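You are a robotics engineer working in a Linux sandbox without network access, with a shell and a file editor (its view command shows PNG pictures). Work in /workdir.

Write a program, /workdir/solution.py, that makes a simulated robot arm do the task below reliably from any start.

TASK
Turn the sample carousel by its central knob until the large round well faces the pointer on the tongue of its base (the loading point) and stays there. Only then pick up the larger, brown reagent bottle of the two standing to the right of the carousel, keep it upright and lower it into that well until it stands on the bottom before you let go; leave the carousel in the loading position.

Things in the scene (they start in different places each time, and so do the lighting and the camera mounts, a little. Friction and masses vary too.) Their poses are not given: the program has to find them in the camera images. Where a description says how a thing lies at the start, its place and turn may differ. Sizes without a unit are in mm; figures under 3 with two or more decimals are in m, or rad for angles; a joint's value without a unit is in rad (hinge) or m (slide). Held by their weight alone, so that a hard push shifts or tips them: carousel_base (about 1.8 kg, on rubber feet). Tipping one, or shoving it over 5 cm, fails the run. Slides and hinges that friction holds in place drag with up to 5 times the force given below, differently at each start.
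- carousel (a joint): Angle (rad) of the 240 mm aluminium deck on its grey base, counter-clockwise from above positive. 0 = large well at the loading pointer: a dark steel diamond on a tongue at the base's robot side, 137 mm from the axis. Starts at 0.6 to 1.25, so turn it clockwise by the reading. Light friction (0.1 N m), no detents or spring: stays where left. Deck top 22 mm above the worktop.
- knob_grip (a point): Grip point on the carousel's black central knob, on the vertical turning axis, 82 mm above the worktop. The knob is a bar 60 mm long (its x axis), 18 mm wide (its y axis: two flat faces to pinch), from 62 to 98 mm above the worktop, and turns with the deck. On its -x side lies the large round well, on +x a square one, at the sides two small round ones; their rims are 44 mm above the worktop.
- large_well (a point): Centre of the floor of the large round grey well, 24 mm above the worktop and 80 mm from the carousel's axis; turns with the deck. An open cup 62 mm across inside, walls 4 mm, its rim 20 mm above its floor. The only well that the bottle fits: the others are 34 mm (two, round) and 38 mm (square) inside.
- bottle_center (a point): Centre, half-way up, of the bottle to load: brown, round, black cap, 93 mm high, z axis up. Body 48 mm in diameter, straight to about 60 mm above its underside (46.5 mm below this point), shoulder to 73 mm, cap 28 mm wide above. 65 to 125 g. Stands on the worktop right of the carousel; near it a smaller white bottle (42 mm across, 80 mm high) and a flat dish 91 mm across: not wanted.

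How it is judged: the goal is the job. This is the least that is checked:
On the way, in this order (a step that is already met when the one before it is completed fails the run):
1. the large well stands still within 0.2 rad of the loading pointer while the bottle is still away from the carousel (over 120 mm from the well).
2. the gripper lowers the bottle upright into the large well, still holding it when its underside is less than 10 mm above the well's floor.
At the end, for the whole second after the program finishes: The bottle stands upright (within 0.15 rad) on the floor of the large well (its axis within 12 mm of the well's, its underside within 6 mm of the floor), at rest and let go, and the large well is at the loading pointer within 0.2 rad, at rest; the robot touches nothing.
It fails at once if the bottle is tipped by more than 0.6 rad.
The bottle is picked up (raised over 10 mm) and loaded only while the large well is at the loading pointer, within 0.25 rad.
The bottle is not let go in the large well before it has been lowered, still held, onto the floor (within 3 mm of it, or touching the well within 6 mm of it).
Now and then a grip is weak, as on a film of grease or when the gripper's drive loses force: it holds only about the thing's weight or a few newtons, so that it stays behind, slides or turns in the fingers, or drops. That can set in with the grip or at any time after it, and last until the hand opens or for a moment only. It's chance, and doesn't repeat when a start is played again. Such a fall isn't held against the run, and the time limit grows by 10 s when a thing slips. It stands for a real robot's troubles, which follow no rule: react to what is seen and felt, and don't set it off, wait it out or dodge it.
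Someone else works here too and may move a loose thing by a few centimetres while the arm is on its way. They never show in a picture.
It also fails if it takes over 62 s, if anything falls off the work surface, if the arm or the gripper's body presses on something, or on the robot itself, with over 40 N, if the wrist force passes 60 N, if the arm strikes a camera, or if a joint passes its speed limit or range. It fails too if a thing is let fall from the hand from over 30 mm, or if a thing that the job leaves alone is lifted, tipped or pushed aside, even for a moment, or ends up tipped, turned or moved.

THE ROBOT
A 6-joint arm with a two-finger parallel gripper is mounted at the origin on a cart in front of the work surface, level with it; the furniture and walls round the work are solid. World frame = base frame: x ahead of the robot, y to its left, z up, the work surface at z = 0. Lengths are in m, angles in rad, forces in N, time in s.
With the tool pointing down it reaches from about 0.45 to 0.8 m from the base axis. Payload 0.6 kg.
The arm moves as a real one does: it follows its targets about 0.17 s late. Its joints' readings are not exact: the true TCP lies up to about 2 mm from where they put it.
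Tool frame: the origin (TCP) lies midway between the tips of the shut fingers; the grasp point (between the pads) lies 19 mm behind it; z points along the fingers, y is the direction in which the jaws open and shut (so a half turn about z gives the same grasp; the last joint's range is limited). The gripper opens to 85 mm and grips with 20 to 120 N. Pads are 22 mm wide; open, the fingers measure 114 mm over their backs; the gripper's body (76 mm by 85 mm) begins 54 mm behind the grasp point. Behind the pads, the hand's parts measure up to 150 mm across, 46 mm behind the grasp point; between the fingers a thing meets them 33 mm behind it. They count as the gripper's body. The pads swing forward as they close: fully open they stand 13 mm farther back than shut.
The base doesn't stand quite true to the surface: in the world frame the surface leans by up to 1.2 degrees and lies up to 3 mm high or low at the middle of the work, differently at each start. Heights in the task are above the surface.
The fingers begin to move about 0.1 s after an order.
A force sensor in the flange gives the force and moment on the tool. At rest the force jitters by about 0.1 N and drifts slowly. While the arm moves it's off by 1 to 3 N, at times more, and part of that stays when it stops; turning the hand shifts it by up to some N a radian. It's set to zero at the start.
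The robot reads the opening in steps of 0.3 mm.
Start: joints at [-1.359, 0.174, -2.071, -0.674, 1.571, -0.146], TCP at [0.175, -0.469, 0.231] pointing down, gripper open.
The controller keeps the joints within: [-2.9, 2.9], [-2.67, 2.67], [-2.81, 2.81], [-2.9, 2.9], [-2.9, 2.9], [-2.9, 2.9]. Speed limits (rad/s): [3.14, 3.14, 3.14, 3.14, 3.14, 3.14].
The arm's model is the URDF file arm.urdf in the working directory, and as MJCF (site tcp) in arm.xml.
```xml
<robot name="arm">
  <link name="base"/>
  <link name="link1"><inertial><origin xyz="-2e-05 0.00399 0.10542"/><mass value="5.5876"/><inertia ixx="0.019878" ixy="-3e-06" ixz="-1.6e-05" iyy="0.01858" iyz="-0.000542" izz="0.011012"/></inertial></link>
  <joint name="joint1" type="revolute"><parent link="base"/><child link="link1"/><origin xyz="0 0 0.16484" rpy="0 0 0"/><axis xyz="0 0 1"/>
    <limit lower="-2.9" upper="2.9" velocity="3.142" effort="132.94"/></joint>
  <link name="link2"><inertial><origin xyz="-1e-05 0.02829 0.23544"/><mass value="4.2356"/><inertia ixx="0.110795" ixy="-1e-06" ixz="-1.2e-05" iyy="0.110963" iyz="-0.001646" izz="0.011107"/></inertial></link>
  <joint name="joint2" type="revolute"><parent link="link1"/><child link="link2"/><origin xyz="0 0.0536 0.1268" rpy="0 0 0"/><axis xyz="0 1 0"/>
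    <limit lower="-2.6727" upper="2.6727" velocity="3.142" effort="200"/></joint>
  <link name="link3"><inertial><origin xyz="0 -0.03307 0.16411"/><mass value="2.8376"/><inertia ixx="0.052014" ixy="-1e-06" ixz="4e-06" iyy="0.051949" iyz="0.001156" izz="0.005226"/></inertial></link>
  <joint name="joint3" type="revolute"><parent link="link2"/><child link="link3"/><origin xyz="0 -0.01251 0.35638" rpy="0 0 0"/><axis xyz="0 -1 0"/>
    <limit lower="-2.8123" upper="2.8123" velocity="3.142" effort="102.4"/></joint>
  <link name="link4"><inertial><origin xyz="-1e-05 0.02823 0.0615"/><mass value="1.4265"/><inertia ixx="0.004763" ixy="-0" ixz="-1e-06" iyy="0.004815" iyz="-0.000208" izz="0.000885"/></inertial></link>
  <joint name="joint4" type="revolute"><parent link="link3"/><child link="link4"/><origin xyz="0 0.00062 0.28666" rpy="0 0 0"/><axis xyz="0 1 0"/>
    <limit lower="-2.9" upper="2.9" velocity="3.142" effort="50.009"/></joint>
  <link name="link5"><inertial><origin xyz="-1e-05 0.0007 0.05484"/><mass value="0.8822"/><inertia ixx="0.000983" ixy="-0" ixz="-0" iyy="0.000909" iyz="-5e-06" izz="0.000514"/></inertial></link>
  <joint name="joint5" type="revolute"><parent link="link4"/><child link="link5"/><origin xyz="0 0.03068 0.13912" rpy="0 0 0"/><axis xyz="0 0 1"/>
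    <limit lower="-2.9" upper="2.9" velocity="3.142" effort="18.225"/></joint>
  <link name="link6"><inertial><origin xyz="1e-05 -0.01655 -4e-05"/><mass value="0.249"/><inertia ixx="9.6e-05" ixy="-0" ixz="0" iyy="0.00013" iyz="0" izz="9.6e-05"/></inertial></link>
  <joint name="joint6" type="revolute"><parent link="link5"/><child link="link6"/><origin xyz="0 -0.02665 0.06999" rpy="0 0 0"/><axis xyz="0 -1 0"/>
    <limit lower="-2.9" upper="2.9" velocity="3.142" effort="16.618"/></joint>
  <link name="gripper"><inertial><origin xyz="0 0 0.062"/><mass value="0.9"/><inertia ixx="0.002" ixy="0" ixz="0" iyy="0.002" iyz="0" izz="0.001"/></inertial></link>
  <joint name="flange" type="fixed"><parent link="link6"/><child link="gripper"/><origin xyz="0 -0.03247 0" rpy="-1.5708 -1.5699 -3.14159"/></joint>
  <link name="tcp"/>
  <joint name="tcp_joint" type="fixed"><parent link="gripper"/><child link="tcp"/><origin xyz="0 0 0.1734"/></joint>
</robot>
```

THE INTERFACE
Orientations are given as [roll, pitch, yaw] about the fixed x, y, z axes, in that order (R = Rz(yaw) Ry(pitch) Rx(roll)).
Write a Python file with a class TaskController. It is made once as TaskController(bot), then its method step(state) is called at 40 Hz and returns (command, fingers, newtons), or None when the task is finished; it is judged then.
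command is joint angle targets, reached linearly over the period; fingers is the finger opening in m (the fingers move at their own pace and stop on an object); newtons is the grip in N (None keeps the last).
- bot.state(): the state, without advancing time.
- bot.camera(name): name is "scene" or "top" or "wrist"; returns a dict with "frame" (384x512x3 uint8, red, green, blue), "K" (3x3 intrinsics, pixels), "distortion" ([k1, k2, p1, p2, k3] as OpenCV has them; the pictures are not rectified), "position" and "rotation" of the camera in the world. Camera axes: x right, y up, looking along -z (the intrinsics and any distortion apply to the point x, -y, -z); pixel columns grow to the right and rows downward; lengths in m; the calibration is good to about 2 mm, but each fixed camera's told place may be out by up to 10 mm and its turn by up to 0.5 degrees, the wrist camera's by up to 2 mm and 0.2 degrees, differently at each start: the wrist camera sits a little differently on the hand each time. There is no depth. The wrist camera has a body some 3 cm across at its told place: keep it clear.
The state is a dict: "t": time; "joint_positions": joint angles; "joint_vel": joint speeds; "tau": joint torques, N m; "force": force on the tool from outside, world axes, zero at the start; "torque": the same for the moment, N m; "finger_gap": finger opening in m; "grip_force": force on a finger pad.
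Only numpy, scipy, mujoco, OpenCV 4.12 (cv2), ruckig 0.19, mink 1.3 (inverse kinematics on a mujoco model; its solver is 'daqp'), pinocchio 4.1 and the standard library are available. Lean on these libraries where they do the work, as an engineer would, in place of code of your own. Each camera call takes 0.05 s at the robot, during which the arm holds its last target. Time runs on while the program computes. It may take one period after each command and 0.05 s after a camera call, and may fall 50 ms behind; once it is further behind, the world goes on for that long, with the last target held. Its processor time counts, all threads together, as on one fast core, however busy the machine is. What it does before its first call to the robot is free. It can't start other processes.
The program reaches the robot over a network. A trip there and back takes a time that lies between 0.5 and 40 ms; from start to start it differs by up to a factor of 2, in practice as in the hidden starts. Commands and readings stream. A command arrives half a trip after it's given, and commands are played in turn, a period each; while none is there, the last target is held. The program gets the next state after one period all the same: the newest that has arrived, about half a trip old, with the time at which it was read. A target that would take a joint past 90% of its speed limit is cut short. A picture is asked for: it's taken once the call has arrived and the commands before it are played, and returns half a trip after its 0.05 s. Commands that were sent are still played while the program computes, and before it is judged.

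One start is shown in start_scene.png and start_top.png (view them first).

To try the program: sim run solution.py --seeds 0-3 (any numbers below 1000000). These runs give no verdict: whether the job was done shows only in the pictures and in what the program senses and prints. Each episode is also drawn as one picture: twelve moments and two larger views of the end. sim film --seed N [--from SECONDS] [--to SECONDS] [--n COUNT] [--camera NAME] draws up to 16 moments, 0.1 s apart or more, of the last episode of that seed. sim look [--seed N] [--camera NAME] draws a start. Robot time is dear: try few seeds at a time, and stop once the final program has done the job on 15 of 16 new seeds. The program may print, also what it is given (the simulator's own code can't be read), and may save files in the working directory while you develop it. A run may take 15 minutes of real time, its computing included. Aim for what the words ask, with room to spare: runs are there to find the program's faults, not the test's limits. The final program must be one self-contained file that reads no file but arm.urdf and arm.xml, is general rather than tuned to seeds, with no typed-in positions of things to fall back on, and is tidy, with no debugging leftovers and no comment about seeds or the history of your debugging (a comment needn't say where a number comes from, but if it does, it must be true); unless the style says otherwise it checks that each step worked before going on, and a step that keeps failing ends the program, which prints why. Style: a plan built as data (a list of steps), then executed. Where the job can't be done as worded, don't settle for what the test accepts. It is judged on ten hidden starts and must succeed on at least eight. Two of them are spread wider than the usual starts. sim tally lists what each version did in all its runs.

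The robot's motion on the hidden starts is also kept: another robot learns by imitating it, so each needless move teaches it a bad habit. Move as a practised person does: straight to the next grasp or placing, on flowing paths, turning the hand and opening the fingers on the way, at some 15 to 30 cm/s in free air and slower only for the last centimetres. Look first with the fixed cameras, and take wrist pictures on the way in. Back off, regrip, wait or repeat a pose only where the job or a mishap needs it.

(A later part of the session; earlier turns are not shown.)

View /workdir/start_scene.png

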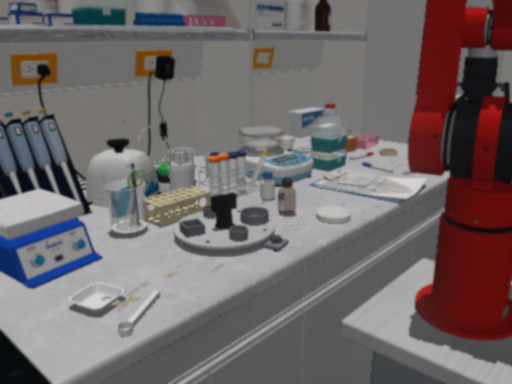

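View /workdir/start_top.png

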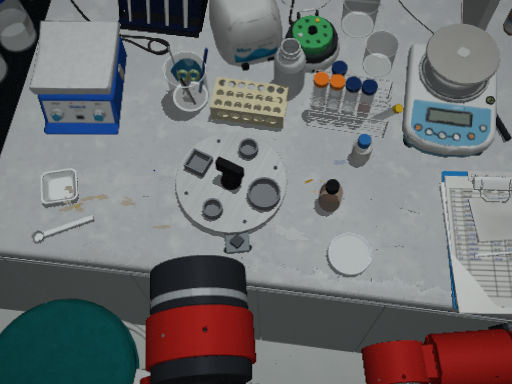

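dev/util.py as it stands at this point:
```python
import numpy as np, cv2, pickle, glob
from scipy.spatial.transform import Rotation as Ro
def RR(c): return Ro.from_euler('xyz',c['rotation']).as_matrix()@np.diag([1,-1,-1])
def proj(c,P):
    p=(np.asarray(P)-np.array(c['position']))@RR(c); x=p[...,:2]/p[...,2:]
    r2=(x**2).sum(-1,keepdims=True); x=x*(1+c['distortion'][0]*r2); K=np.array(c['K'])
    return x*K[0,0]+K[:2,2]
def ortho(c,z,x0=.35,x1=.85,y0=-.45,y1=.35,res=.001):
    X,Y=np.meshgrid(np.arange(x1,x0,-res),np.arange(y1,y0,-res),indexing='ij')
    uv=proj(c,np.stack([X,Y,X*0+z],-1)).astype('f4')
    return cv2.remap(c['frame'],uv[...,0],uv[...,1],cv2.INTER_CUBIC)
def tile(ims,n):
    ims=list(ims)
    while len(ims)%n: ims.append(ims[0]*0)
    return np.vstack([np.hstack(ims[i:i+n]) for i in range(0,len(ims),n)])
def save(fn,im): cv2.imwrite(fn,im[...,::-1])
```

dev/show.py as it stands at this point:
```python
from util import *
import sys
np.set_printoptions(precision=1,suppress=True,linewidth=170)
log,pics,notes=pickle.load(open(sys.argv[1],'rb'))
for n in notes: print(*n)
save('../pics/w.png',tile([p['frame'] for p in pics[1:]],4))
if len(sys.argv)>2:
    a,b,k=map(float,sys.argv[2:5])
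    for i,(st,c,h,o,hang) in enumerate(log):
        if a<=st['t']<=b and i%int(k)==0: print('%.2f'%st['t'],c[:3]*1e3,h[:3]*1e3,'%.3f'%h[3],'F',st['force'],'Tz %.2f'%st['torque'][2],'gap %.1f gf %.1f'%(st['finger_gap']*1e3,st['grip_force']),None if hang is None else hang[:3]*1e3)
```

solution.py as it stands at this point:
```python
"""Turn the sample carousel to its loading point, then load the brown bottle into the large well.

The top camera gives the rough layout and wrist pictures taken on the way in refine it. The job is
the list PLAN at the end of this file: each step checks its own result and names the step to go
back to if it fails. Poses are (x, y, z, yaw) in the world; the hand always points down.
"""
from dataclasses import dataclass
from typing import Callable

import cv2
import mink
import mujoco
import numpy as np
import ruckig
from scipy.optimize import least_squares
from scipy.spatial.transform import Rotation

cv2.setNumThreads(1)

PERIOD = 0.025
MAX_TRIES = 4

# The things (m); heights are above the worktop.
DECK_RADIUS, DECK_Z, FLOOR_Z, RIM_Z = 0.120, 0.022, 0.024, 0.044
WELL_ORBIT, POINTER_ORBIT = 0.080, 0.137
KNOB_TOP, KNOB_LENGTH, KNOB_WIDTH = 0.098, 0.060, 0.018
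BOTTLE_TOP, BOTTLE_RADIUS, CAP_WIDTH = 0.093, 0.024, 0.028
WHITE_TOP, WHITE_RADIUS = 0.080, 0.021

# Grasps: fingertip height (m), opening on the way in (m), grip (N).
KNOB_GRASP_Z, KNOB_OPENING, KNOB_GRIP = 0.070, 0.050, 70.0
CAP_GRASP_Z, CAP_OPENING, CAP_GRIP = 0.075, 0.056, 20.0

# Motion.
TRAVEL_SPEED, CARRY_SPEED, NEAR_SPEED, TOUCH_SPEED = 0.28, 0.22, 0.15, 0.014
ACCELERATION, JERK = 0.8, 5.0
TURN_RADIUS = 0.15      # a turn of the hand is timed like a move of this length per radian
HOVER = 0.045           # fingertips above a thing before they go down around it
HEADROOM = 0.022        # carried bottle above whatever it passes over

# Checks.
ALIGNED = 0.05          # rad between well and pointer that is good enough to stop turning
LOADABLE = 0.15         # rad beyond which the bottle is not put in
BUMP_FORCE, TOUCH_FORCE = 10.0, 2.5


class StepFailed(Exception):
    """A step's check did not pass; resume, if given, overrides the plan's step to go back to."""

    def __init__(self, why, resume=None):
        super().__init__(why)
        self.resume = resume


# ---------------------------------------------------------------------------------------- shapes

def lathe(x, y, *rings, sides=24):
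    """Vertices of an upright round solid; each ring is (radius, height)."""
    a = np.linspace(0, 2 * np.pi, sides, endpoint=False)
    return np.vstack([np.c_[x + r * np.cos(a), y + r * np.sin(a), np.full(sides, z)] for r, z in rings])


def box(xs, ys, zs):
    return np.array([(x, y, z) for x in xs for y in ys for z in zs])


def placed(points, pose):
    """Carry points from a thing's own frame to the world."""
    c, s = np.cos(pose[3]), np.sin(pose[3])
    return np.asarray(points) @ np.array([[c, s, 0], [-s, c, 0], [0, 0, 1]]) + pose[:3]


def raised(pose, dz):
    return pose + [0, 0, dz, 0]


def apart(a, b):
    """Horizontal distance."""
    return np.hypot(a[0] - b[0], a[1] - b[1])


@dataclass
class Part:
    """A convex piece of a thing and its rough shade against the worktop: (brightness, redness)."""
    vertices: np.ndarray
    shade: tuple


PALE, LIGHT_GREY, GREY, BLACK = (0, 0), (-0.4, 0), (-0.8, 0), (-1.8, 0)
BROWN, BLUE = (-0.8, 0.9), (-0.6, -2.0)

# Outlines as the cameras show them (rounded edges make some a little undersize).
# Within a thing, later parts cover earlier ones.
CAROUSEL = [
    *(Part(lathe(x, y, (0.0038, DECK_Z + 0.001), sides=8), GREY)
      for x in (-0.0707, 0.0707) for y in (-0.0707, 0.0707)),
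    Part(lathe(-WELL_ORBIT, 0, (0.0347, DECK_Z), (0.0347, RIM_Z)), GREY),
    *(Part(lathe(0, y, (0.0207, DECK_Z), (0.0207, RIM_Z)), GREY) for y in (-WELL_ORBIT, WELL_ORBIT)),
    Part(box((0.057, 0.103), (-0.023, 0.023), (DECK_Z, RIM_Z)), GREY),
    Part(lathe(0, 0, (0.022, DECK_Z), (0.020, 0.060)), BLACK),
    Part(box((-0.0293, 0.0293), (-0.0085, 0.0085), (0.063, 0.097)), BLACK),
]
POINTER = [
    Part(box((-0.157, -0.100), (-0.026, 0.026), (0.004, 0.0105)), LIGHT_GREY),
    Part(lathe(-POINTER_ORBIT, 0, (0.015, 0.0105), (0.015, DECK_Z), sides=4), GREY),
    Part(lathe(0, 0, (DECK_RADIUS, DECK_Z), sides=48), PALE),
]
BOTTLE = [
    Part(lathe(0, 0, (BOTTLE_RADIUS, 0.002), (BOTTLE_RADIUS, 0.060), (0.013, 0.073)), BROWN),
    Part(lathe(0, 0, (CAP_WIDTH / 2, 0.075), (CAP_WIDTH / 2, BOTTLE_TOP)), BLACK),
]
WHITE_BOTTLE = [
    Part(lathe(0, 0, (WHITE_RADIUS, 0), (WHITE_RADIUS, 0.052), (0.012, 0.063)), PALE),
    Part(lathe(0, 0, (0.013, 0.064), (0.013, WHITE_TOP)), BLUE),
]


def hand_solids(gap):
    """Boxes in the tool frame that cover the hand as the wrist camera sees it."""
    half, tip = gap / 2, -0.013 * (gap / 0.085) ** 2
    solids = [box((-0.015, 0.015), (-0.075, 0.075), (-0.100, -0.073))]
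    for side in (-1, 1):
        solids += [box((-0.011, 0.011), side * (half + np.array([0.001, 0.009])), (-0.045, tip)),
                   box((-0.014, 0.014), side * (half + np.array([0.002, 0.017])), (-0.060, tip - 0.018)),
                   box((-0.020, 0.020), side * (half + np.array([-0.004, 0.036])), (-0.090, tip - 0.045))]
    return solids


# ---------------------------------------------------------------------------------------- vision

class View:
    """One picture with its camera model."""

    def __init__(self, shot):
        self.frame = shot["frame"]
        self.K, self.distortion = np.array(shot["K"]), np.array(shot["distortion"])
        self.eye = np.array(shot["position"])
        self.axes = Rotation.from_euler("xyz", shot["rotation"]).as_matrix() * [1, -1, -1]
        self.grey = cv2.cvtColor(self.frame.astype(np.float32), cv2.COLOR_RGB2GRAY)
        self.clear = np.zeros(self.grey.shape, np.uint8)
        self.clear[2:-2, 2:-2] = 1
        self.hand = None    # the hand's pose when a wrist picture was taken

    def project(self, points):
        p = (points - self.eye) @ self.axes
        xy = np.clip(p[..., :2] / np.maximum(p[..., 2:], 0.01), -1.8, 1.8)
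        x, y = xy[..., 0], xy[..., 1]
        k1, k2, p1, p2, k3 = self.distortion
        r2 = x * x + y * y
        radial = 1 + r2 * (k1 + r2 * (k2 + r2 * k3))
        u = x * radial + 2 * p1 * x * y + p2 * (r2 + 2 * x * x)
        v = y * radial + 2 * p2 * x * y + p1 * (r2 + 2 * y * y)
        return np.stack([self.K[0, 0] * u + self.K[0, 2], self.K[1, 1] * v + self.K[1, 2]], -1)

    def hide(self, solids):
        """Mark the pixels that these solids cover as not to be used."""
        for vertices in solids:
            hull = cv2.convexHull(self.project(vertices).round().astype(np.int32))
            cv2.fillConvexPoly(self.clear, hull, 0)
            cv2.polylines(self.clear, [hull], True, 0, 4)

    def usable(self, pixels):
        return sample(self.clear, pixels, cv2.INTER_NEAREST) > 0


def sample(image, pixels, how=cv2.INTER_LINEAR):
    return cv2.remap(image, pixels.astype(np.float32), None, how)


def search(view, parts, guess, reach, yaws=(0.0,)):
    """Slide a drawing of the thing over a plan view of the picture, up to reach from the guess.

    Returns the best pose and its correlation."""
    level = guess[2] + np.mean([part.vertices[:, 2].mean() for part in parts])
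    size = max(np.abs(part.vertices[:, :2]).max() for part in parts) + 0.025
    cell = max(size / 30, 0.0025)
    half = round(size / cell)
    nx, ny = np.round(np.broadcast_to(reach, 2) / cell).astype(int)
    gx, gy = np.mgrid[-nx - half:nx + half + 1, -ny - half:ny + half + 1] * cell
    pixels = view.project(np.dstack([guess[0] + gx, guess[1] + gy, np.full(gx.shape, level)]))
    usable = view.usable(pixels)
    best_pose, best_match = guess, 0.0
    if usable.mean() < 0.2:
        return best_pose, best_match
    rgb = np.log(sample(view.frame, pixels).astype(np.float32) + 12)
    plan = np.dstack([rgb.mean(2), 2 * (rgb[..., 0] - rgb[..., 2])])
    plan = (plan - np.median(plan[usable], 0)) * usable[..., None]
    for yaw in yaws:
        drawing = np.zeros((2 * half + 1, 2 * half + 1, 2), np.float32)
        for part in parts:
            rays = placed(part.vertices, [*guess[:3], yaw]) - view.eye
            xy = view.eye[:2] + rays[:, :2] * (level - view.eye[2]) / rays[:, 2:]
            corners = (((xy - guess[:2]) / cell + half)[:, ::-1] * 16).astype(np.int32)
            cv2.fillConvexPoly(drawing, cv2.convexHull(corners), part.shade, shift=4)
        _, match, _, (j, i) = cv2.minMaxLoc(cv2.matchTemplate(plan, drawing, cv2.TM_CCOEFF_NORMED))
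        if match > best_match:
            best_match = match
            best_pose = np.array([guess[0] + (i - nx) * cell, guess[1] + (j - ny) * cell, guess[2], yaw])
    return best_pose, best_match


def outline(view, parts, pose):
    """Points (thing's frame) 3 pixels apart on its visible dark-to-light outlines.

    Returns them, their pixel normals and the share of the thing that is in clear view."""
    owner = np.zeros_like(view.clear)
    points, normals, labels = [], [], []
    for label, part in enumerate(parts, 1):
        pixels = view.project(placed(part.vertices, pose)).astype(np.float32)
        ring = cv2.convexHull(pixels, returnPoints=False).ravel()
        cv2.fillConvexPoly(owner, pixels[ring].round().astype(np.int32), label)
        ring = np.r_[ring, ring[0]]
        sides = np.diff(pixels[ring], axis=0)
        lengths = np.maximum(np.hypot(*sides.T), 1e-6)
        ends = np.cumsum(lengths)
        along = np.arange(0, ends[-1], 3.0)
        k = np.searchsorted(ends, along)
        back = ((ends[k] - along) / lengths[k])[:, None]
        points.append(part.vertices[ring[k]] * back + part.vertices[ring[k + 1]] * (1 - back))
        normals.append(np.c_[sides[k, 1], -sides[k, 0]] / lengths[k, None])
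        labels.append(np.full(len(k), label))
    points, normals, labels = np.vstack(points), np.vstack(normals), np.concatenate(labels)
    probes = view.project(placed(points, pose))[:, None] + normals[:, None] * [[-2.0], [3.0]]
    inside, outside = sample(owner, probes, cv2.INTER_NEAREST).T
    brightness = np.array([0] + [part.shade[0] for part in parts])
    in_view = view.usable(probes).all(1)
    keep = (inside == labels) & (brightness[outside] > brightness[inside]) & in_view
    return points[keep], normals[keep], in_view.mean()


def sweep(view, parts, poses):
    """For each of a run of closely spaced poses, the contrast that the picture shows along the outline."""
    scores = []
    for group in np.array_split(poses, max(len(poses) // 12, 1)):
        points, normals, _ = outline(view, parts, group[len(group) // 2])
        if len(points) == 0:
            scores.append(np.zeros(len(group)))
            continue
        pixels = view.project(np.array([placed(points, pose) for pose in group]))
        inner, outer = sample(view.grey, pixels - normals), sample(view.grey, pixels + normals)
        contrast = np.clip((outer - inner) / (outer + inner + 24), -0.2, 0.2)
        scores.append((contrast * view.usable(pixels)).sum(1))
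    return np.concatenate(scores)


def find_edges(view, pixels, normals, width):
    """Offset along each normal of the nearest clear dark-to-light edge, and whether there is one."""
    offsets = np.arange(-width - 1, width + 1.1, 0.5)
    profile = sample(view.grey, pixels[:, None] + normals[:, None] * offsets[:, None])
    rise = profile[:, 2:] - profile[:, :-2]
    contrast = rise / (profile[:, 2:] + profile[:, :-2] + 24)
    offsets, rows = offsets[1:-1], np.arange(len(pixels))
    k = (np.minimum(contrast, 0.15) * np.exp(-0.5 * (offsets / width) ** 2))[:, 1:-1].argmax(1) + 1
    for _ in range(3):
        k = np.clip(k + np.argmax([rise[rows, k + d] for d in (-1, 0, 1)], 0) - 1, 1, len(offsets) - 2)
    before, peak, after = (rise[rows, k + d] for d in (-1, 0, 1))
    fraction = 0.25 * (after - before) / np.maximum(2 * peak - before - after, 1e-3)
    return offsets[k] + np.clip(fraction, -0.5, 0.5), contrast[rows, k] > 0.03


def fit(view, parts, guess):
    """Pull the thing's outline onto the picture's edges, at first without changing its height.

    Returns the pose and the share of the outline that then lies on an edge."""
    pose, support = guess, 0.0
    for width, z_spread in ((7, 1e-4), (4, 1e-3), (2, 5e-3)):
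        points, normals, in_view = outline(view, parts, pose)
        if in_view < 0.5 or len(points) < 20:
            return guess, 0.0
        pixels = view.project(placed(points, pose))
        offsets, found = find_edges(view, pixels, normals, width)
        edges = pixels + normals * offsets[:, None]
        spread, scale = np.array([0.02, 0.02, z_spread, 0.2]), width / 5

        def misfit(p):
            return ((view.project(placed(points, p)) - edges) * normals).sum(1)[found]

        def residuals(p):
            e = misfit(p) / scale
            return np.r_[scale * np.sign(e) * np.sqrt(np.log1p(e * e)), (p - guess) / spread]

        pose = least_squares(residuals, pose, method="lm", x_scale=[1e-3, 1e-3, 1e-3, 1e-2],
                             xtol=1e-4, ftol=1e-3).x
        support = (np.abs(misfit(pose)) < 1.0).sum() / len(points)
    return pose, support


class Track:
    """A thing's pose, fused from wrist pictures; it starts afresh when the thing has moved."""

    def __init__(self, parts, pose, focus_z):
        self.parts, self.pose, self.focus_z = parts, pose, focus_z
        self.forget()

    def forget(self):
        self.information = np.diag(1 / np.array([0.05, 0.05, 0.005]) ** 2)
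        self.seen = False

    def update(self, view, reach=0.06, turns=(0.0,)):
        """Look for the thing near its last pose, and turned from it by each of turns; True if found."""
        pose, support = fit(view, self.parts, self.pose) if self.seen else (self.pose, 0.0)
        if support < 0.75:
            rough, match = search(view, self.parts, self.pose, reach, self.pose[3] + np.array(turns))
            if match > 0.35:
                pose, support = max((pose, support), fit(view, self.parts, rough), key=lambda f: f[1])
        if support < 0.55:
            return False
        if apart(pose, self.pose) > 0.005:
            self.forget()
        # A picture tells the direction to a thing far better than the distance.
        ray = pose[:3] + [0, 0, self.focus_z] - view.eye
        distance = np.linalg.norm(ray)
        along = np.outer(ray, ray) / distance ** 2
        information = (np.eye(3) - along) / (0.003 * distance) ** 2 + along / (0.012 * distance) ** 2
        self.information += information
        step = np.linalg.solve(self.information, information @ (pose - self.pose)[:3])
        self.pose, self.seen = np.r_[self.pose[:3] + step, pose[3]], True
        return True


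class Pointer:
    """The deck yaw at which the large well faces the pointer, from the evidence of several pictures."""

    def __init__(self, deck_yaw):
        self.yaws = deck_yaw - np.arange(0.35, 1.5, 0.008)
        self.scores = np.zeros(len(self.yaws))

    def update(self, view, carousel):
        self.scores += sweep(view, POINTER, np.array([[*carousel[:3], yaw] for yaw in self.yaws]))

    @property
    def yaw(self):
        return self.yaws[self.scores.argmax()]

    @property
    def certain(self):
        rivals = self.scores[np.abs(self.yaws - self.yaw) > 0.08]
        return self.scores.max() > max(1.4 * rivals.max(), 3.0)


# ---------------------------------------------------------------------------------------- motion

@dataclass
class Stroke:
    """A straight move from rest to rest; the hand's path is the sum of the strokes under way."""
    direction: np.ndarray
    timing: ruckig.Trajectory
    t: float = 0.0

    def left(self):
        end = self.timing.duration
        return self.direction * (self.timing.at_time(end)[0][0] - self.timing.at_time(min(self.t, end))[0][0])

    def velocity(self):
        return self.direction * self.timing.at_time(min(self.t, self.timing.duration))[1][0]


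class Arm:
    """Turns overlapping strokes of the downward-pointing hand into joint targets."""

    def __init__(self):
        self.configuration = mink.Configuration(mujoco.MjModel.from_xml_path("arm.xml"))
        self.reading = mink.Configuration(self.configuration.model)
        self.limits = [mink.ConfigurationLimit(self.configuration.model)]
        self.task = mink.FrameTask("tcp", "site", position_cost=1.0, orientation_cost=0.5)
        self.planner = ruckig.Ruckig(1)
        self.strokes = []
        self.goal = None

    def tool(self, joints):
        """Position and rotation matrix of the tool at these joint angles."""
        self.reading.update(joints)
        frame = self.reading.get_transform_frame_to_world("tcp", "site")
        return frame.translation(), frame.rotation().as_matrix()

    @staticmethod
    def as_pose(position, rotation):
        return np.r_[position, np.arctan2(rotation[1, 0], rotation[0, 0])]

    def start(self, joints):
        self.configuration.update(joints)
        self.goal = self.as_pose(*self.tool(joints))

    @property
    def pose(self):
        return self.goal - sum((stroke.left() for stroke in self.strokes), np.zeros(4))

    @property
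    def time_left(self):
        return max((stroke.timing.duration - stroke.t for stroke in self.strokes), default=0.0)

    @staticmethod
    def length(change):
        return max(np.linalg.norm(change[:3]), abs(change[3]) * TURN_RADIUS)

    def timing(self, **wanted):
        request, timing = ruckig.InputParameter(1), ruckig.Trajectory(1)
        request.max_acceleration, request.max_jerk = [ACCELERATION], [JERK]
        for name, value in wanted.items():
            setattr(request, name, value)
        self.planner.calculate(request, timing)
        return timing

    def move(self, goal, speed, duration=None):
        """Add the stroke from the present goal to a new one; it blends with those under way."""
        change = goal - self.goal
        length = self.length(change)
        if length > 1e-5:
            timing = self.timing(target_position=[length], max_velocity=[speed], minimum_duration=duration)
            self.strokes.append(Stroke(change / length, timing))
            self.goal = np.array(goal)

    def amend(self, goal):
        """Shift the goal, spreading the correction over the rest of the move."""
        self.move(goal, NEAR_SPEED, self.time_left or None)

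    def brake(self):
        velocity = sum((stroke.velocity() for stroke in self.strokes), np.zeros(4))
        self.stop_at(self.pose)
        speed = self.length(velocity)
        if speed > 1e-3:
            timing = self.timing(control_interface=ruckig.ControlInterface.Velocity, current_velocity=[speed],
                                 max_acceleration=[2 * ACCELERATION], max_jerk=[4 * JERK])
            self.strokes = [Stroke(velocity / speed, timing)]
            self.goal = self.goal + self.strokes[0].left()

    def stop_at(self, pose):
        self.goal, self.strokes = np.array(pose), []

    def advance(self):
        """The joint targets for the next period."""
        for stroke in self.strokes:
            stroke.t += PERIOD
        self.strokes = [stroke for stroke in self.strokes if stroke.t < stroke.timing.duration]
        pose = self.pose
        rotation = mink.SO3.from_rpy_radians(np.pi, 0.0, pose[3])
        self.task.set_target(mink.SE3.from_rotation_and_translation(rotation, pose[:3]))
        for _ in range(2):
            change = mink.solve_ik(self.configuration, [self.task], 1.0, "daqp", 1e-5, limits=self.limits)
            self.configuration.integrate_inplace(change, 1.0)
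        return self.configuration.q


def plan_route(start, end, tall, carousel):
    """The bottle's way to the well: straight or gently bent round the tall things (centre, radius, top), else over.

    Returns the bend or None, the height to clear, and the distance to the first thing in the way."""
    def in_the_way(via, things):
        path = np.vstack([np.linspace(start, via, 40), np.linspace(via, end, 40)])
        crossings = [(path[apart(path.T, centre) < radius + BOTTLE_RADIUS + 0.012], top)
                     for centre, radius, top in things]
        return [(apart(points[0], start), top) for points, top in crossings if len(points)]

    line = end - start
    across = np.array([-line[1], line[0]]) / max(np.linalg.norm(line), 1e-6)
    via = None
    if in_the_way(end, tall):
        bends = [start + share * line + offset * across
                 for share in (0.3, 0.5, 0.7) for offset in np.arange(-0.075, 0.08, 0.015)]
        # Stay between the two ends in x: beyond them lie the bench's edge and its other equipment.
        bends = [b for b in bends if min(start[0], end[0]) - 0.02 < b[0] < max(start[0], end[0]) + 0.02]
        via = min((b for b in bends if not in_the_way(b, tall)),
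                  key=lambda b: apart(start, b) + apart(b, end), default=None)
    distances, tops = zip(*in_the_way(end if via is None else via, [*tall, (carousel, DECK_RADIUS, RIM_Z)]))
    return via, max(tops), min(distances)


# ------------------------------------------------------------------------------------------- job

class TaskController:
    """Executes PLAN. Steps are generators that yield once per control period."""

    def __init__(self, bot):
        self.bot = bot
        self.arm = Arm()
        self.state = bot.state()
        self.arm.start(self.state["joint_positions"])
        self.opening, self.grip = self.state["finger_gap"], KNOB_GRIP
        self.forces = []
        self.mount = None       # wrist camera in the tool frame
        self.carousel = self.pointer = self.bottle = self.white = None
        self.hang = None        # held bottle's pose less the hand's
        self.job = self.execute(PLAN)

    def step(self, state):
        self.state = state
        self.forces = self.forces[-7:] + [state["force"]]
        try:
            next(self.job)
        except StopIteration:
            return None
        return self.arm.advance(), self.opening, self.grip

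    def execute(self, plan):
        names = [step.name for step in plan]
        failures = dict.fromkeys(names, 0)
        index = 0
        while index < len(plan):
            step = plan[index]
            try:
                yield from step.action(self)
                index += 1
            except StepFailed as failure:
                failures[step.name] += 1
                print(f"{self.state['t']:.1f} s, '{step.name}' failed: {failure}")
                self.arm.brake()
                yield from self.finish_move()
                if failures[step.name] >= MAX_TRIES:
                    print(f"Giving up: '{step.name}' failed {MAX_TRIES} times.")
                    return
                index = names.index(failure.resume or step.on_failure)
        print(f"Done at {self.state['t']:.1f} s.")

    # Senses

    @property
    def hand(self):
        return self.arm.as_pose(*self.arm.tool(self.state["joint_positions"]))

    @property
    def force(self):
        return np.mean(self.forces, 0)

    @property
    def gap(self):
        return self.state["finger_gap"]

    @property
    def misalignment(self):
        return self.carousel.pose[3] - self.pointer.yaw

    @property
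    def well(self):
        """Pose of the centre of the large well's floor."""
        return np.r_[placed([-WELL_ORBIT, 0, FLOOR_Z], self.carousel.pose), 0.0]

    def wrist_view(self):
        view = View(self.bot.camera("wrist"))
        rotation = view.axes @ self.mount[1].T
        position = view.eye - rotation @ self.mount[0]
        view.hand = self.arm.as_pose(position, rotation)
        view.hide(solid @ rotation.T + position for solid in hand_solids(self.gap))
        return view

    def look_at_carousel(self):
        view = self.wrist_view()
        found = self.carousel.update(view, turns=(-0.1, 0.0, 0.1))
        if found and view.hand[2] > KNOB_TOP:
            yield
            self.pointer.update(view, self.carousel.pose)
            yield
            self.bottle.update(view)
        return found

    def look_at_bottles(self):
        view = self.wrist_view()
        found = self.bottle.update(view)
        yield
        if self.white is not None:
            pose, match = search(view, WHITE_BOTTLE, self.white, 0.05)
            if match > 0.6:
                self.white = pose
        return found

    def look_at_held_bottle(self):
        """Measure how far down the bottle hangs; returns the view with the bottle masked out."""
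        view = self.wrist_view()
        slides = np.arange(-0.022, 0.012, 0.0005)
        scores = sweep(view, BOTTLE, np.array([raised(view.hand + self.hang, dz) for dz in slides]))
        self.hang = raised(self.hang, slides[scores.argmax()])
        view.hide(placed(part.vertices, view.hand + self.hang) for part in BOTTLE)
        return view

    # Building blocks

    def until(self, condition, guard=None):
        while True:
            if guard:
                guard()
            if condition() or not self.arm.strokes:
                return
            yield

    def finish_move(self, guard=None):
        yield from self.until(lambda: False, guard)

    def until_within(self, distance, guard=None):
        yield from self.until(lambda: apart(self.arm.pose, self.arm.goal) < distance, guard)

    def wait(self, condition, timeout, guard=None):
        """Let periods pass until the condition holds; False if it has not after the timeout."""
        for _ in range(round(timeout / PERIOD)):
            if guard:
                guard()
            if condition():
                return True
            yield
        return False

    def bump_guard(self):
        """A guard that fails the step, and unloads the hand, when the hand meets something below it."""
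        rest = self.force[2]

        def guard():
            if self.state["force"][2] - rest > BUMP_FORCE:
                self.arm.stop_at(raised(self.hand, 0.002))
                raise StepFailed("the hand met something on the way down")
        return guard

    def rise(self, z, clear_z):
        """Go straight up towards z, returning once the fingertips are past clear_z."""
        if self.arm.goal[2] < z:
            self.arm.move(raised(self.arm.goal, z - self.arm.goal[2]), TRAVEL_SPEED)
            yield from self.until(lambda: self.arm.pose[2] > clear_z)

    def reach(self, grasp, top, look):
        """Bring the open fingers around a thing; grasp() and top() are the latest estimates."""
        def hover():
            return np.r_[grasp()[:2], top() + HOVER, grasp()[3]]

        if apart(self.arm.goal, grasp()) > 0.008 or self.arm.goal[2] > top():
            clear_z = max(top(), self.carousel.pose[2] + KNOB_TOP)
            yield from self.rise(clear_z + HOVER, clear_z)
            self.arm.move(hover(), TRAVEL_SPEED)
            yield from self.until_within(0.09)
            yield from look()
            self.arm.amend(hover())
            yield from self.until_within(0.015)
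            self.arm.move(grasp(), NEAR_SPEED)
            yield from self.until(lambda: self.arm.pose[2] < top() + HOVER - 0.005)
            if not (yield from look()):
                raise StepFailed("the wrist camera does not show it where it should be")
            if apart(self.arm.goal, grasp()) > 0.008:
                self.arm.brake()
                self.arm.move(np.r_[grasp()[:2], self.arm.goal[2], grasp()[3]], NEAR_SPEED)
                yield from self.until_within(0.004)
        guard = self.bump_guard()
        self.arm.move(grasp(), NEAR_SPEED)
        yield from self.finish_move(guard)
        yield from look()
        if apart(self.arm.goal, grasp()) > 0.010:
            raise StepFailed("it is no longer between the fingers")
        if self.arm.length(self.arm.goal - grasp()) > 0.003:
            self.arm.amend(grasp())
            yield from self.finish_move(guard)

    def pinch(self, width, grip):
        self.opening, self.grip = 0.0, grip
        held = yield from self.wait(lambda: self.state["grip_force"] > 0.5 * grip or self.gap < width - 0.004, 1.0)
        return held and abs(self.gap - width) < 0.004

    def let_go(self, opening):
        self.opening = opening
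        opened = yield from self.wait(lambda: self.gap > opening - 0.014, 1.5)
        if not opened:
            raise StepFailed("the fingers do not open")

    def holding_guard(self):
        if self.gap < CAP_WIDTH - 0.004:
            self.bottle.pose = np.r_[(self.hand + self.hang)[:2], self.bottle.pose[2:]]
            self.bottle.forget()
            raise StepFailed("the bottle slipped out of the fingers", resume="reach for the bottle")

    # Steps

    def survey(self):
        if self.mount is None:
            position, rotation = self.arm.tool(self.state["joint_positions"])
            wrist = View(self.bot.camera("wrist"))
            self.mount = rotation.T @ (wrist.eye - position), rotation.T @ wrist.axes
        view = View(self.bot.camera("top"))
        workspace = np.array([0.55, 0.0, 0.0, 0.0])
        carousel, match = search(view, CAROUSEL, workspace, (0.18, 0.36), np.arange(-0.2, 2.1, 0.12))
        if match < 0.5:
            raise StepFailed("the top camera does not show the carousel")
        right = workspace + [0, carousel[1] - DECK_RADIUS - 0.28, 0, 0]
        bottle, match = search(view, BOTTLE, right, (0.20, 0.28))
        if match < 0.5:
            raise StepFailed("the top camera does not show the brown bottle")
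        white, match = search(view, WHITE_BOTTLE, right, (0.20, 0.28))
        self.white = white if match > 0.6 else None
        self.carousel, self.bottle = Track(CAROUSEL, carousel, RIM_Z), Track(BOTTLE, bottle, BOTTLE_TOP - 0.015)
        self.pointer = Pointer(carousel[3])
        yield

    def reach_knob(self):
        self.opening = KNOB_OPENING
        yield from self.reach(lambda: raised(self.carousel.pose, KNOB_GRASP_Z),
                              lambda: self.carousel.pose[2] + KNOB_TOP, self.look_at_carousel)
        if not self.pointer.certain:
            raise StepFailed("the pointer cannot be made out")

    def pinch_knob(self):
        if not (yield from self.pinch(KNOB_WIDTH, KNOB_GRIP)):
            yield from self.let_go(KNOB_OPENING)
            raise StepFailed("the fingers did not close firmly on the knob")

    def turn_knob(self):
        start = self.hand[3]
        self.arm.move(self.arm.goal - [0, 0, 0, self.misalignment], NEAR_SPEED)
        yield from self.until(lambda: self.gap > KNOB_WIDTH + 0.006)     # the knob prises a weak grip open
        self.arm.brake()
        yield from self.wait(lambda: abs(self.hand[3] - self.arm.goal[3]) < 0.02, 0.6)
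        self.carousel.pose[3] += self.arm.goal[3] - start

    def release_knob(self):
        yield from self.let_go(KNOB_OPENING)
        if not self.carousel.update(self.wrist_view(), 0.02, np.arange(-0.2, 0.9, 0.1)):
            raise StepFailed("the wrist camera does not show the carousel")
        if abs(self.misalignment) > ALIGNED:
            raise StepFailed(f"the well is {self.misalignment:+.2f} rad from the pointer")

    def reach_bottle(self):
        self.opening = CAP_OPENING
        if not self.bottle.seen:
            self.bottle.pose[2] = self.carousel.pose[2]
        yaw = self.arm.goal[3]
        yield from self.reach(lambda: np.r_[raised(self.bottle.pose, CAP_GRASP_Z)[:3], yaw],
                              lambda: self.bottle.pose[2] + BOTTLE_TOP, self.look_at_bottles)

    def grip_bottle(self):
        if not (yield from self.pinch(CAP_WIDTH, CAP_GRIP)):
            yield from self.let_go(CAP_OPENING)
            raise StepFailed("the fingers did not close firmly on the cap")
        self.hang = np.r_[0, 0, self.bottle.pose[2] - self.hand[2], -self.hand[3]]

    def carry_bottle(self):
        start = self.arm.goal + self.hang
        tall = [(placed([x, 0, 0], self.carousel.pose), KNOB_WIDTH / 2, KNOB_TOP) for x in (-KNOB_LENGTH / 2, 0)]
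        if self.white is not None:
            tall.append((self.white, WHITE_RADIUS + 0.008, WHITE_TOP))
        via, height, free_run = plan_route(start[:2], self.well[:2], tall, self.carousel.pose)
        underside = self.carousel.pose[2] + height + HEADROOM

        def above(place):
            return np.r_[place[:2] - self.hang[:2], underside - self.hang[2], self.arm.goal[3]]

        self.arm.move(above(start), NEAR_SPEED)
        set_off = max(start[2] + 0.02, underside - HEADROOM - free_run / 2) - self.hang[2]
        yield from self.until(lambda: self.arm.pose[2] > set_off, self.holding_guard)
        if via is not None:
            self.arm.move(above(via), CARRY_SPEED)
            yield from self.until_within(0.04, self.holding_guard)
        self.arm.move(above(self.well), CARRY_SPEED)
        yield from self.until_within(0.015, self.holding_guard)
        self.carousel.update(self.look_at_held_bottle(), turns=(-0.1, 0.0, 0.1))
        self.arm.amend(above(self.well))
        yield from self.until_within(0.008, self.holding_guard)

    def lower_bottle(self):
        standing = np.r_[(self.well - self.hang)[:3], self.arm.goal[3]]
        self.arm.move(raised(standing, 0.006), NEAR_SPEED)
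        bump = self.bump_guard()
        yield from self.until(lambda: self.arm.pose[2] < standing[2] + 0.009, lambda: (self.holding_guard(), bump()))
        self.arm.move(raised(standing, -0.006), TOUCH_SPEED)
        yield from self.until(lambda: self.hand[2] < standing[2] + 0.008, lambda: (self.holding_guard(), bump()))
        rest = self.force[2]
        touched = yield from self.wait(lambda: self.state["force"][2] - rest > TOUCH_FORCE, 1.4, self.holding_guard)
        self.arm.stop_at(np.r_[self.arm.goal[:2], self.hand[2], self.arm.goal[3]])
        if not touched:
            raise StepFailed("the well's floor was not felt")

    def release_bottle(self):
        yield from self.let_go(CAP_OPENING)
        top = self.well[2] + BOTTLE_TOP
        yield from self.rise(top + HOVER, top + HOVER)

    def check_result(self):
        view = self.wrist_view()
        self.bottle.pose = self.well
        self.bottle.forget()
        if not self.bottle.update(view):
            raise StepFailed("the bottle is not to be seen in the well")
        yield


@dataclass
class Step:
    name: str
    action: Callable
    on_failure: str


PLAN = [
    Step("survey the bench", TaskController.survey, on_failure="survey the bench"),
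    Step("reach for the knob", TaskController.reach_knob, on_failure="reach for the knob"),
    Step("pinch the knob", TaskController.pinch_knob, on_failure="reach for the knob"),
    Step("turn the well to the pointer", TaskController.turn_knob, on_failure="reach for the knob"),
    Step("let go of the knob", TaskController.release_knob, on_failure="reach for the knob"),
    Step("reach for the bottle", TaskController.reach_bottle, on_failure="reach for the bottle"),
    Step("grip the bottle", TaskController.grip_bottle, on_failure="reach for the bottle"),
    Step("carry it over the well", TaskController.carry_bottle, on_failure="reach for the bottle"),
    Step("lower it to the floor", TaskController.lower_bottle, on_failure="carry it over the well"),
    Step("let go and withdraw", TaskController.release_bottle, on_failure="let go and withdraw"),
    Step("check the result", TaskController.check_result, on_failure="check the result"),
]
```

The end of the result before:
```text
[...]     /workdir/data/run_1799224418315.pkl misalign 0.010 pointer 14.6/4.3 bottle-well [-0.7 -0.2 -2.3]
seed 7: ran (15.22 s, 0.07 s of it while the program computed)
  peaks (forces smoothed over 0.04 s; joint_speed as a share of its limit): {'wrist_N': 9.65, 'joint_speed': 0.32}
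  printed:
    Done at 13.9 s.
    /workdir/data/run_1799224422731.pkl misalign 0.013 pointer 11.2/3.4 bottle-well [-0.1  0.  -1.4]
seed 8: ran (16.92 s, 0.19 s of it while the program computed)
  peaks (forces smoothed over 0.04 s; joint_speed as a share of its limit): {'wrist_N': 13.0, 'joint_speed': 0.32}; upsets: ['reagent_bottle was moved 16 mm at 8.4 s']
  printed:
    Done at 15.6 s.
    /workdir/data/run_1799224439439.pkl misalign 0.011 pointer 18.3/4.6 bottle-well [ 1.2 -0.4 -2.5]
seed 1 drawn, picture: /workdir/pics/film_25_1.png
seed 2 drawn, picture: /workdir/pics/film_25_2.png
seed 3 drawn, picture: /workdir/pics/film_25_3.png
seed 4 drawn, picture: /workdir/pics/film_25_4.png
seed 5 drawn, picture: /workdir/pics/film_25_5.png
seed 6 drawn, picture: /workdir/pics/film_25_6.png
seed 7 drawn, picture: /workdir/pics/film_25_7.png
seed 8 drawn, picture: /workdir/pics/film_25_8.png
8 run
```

```bash
cd /workdir/dev; cat > summ.py <<'E'
from util import *
import sys,re
txt=open('runs.txt').read(); R=re.findall(r'seed (\d+): .*?(/workdir/data/run_\d+.pkl)',re.sub(r'seed \d+ drawn.*','',txt),re.S)[-int(sys.argv[1]):]
ims=[]
for seed,f in R:
    log,pics,notes=pickle.load(open(f,'rb'))
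    T={n[4]:n[1] for n in notes if n[3]=='STEP'}
    miss=[(n[0],n[4]) for n in notes if n[3]=='track' and not n[5] and (n[4]=='car' or n[1]>T.get('reach for the bottle',1e9))]
    car=[n[6] for n in notes if n[3]=='track' and n[4]=='car'][-1]
    out=[seed,f[-21:],'miss',miss]
    if 'let go and withdraw' in T:
        i=T['let go and withdraw']; st,c,h,o,hang=log[i]; h0=log[T['carry it over the well']][4]
        out+=['touch err %.1f'%((h[2]+hang[2])*1e3-car[2]-24),'hang %.1f->%.1f'%(h0[2]*1e3,hang[2]*1e3),'gap %.1f'%(st['finger_gap']*1e3),'Fpk %.1f'%(max(l[0]['force'][2] for l in log[i-5:i+10])-log[i-12][0]['force'][2]),'zmax %.0f'%(max(l[2][2] for l in log[T['carry it over the well']:i])*1e3),'well r %.3f'%np.hypot(*h[:2])]
    print(*out)
    im=pics[-1]['frame'][60:290,128:384].copy(); im=cv2.resize(im,None,fx=1.8,fy=1.8); cv2.putText(im,seed,(5,25),0,.9,(255,0,0),2); ims.append(im)
save('../pics/s.png',tile(ims,4))
E
python summ.py 8; python show.py ../data/run_1799224397442.pkl;  python show.py ../data/run_1799224439439.pkl; python show.py ../data/run_1799224418315.pkl 3.5 7 4
```

View /workdir/pics/s.png

```text
1 run_1799224384412.pkl miss [(7.34, 'bot')] touch err -1.9 hang -75.9->-75.9 gap 26.6 Fpk 6.7 zmax 140 well r 0.492
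2 run_1799224397442.pkl miss [] touch err -2.3 hang -75.9->-77.9 gap 26.6 Fpk 5.3 zmax 201 well r 0.526
3 run_1799224386053.pkl miss [(8.06, 'bot')] touch err -1.2 hang -76.4->-76.4 gap 26.3 Fpk 6.1 zmax 142 well r 0.479
4 run_1799224392326.pkl miss [] touch err -0.3 hang -75.7->-75.7 gap 26.6 Fpk 3.7 zmax 198 well r 0.479
5 run_1799224415355.pkl miss [] touch err 0.9 hang -76.2->-74.2 gap 26.9 Fpk 7.2 zmax 177 well r 0.462
6 run_1799224418315.pkl miss [] touch err 0.8 hang -75.8->-73.8 gap 26.6 Fpk 6.3 zmax 201 well r 0.446
7 run_1799224422731.pkl miss [] touch err -0.3 hang -76.2->-75.7 gap 26.6 Fpk 6.0 zmax 146 well r 0.519
8 run_1799224439439.pkl miss [] touch err -2.8 hang -74.7->-73.2 gap 26.9 Fpk 7.4 zmax 143 well r 0.463
0.0 0 -1 STEP survey the bench
0.24 1 1 STEP reach for the knob
2.89 107 2 track car True [566.484, 170.666, -0.331, 0.702] hand [507.6, 61.7, 157.1, 0.4]
2.99 109 2 track bot False [590.0, -242.703, 0.0, 0.0] hand [507.6, 61.7, 157.1, 0.4]
3.42 126 3 track car True [566.672, 170.128, 0.736, 0.703] hand [562.5, 158.9, 142.9, 0.7]
3.52 128 3 track bot False [590.0, -242.703, 0.0, 0.0] hand [562.5, 158.9, 142.9, 0.7]
4.12 152 4 track car True [566.802, 169.911, 1.234, 0.702] hand [566.3, 169.6, 74.2, 0.7]
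4.12 152 4 STEP pinch the knob
4.53 166 4 STEP turn the well to the pointer
5.97 224 4 STEP let go of the knob
6.22 234 5 track car True [566.529, 170.274, 2.232, -0.279] hand [566.7, 170.3, 70.9, -0.3]
6.22 234 5 STEP reach for the bottle
8.07 306 6 track bot True [596.144, -253.236, -6.593, 0.076] hand [582.5, -112.7, 142.0, -0.3]
8.68 328 7 track bot True [596.438, -252.481, -6.514, 0.023] hand [593.2, -244.2, 132.7, -0.3]
9.31 351 8 track bot True [596.549, -252.053, -6.728, -0.037] hand [595.9, -251.7, 72.5, -0.3]
9.38 352 8 STEP grip the bottle
9.71 365 8 STEP carry it over the well
12.66 483 9 track car True [566.167, 170.323, 1.806, -0.279] hand [500.5, 147.3, 200.3, -0.3]
12.79 486 9 STEP lower it to the floor
14.42 551 9 STEP let go and withdraw
15.39 590 9 STEP check the result
15.39 590 10 track bot True [488.447, 190.575, 22.665, -0.056] hand [489.6, 192.4, 159.3, -0.3]
0.0 0 -1 STEP survey the bench
0.33 1 1 STEP reach for the knob
2.77 99 2 track car True [523.983, 142.936, -0.931, 1.368] hand [459.9, 24.9, 159.0, 0.9]
2.88 101 2 track bot False [572.5, -340.3, 0.0, 0.0] hand [459.9, 24.9, 159.0, 0.9]
3.35 120 3 track car True [524.141, 142.734, -0.833, 1.367] hand [519.0, 133.0, 142.8, 1.3]
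3.45 122 3 track bot False [572.5, -340.3, 0.0, 0.0] hand [519.0, 133.0, 142.8, 1.3]
4.05 146 4 track car True [524.243, 142.583, -0.874, 1.366] hand [524.0, 142.2, 72.9, 1.4]
4.05 146 4 STEP pinch the knob
4.46 160 4 STEP turn the well to the pointer
6.08 225 4 STEP let go of the knob
6.33 235 5 track car True [524.059, 142.454, -0.714, 0.215] hand [524.1, 143.2, 69.4, 0.2]
6.33 235 5 STEP reach for the bottle
8.41 316 6 track bot True [570.185, -337.75, -6.409, -0.048] hand [559.2, -208.1, 138.5, 0.2]
8.96 336 7 track bot True [579.573, -321.202, -6.793, -0.122] hand [568.8, -327.0, 132.2, 0.2]
10.07 378 8 track bot True [579.712, -320.987, -5.649, -0.091] hand [578.7, -320.8, 71.3, 0.2]
10.14 379 8 STEP grip the bottle
10.47 392 8 STEP carry it over the well
13.09 497 9 track car True [523.821, 142.387, -0.995, 0.213] hand [460.5, 84.1, 143.1, 0.2]
13.19 499 9 STEP lower it to the floor
14.54 553 9 STEP let go and withdraw
15.54 593 9 STEP check the result
15.54 593 10 track bot True [446.865, 125.093, 20.533, -0.196] hand [445.5, 125.5, 156.6, 0.2]
0.0 0 -1 STEP survey the bench
0.24 1 1 STEP reach for the knob
2.47 90 2 track car True [519.152, 70.367, 2.783, 1.153] hand [446.1, -40.8, 160.1, 0.6]
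2.57 92 2 track bot True [565.716, -220.223, -2.282, -0.098] hand [446.1, -40.8, 160.1, 0.6]
3.04 111 3 track car True [519.351, 70.321, 2.923, 1.155] hand [512.5, 62.1, 145.5, 1.1]
3.14 113 3 track bot False [565.716, -220.223, -2.282, -0.098] hand [512.5, 62.1, 145.5, 1.1]
3.74 137 4 track car True [519.684, 70.361, 2.681, 1.155] hand [519.3, 69.9, 77.1, 1.2]
3.74 137 4 STEP pinch the knob
4.15 151 4 STEP turn the well to the pointer
5.85 219 4 STEP let go of the knob
6.1 229 5 track car True [519.342, 70.175, 3.18, -0.074] hand [519.2, 71.1, 73.1, -0.1]
6.1 229 5 STEP reach for the bottle
7.5 283 6 track bot True [564.344, -219.545, -1.719, -0.111] hand [545.4, -91.2, 140.9, -0.1]
8.05 303 7 track bot True [564.133, -218.846, -1.197, -0.169] hand [562.6, -208.2, 135.9, -0.1]
8.68 326 8 track bot True [564.067, -218.732, -1.218, -0.243] hand [563.8, -218.0, 77.9, -0.1]
8.76 327 8 STEP grip the bottle
9.08 340 8 STEP carry it over the well
11.31 429 9 track car True [519.063, 70.118, 2.938, -0.076] hand [457.6, 33.7, 200.6, -0.1]
11.43 432 9 STEP lower it to the floor
12.86 489 9 STEP let go and withdraw
13.83 528 9 STEP check the result
13.83 528 10 track bot True [438.624, 76.034, 24.66, -0.063] hand [439.2, 76.2, 159.6, -0.1]
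3.52 [519.4  70.3  78.1] [520.2  69.9 102. ] 1.154 F [-4.  -5.3 -0.9] Tz -0.23 gap 50.0 gf 0.0 None
3.62 [519.4  70.3  73.4] [519.8  69.9  88.2] 1.155 F [-4.9 -4.7 -0.2] Tz -0.22 gap 50.0 gf 0.0 None
3.72 [519.4  70.3  72.9] [519.3  69.9  78.6] 1.155 F [-5.2 -4.2 -0.9] Tz -0.22 gap 50.0 gf 0.0 None
3.88 [519.4  70.3  72.9] [519.8  70.1  74.3] 1.155 F [-4.8 -4.7 -0.3] Tz -0.23 gap 50.0 gf 0.0 None
3.98 [519.4  70.3  72.9] [520.   70.2  73.9] 1.155 F [-4.7 -3.9 -0.3] Tz -0.23 gap 40.6 gf 0.0 None
4.08 [519.4  70.3  72.9] [519.8  70.3  73.6] 1.155 F [-4.7 -4.4  0.1] Tz -0.22 gap 25.5 gf 0.0 None
4.17 [519.4  70.3  72.9] [519.4  70.6  73.7] 1.156 F [-10.5  -5.   11. ] Tz -0.21 gap 16.9 gf 73.6 None
4.28 [519.4  70.3  72.9] [519.4  70.6  73.7] 1.156 F [-10.7  -5.   10.7] Tz -0.21 gap 16.9 gf 73.6 None
4.38 [519.4  70.3  72.9] [519.4  70.6  73.7] 1.149 F [-10.9  -4.9  10.7] Tz 0.10 gap 16.9 gf 73.6 None
4.47 [519.4  70.3  72.9] [519.4  70.6  73.7] 1.113 F [-11.3  -5.5  10.7] Tz 0.08 gap 16.9 gf 73.7 None
4.58 [519.4  70.3  72.9] [519.4  70.7  73.7] 1.046 F [-12.4  -5.4  11.9] Tz 0.08 gap 16.9 gf 73.8 None
4.67 [519.4  70.3  72.9] [519.3  70.7  73.7] 0.959 F [-12.8  -4.6  12.8] Tz 0.11 gap 16.9 gf 73.8 None
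4.78 [519.4  70.3  72.9] [519.2  70.7  73.7] 0.864 F [-13.2  -4.   13.3] Tz 0.10 gap 16.9 gf 73.9 None
4.88 [519.4  70.3  72.9] [519.2  70.8  73.7] 0.766 F [-13.8  -3.5  13.2] Tz 0.12 gap 16.9 gf 73.9 None
4.97 [519.4  70.3  72.9] [519.1  70.8  73.7] 0.666 F [-14.8  -3.6  13.8] Tz 0.12 gap 16.9 gf 73.9 None
5.08 [519.4  70.3  72.9] [519.1  70.9  73.7] 0.567 F [-14.7  -2.9  14.1] Tz 0.14 gap 16.9 gf 73.9 None
5.17 [519.4  70.3  72.9] [519.1  70.9  73.7] 0.467 F [-15.1  -2.4  14.5] Tz 0.16 gap 16.9 gf 74.0 None
5.28 [519.4  70.3  72.9] [519.   71.   73.7] 0.367 F [-15.1  -1.5  14.4] Tz 0.17 gap 16.9 gf 74.0 None
5.38 [519.4  70.3  72.9] [519.   71.1  73.7] 0.267 F [-14.9  -0.7  14.8] Tz 0.17 gap 16.9 gf 74.0 None
5.47 [519.4  70.3  72.9] [519.   71.1  73.7] 0.168 F [-14.6  -0.5  15.9] Tz 0.20 gap 16.9 gf 74.0 None
5.58 [519.4  70.3  72.9] [518.9  71.2  73.7] 0.072 F [-14.9  -0.1  16.5] Tz 0.21 gap 16.9 gf 74.0 None
5.67 [519.4  70.3  72.9] [518.9  71.2  73.7] -0.005 F [-14.6   1.5  16.2] Tz 0.19 gap 16.9 gf 74.0 None
5.78 [519.4  70.3  72.9] [518.9  71.3  73.7] -0.050 F [-15.4   0.8  16. ] Tz 0.18 gap 16.9 gf 74.0 None
5.88 [519.4  70.3  72.9] [518.9  71.3  73.7] -0.069 F [-14.4   1.1  15.8] Tz 0.21 gap 16.9 gf 74.0 None
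5.97 [519.4  70.3  72.9] [519.1  71.3  73.3] -0.078 F [-4.1  1.2  0. ] Tz -0.08 gap 19.2 gf 0.0 None
6.08 [519.4  70.3  72.9] [519.1  71.   72.9] -0.082 F [-3.6  0.4  0.4] Tz -0.07 gap 33.7 gf 0.0 None
6.22 [519.4  70.3  73.8] [519.   70.8  72.8] -0.084 F [-3.8 -0.5 -0.1] Tz -0.07 gap 50.0 gf 0.0 None
6.33 [519.4  70.3  79.5] [519.   70.6  72.8] -0.084 F [-3.5 -0.4 -0.3] Tz -0.09 gap 55.9 gf 0.0 None
6.42 [519.4  70.3  92.9] [518.2  70.5  74.5] -0.085 F [-4.1 -0.1 -1.2] Tz -0.08 gap 55.9 gf 0.0 None
6.53 [519.4  70.2 110.9] [518.3  70.4  82.9] -0.085 F [-4.6 -0.7 -1.9] Tz -0.10 gap 55.9 gf 0.0 None
6.62 [519.8  67.5 128.4] [518.8  70.4  97.1] -0.085 F [-4.5 -1.5 -1.4] Tz -0.09 gap 55.9 gf 0.0 None
6.72 [521.3  58.1 140.4] [519.6  69.4 114.1] -0.085 F [-3.5  1.  -0.4] Tz -0.10 gap 55.9 gf 0.0 None
6.83 [524.1  40.7 144.6] [520.9  64.5 129.7] -0.084 F [-3.6 -0.   0.7] Tz -0.08 gap 55.9 gf 0.0 None
6.92 [528.   16.3 144.2] [523.   53.2 139.7] -0.083 F [-3.6  0.4  1.4] Tz -0.09 gap 55.9 gf 0.0 None
```

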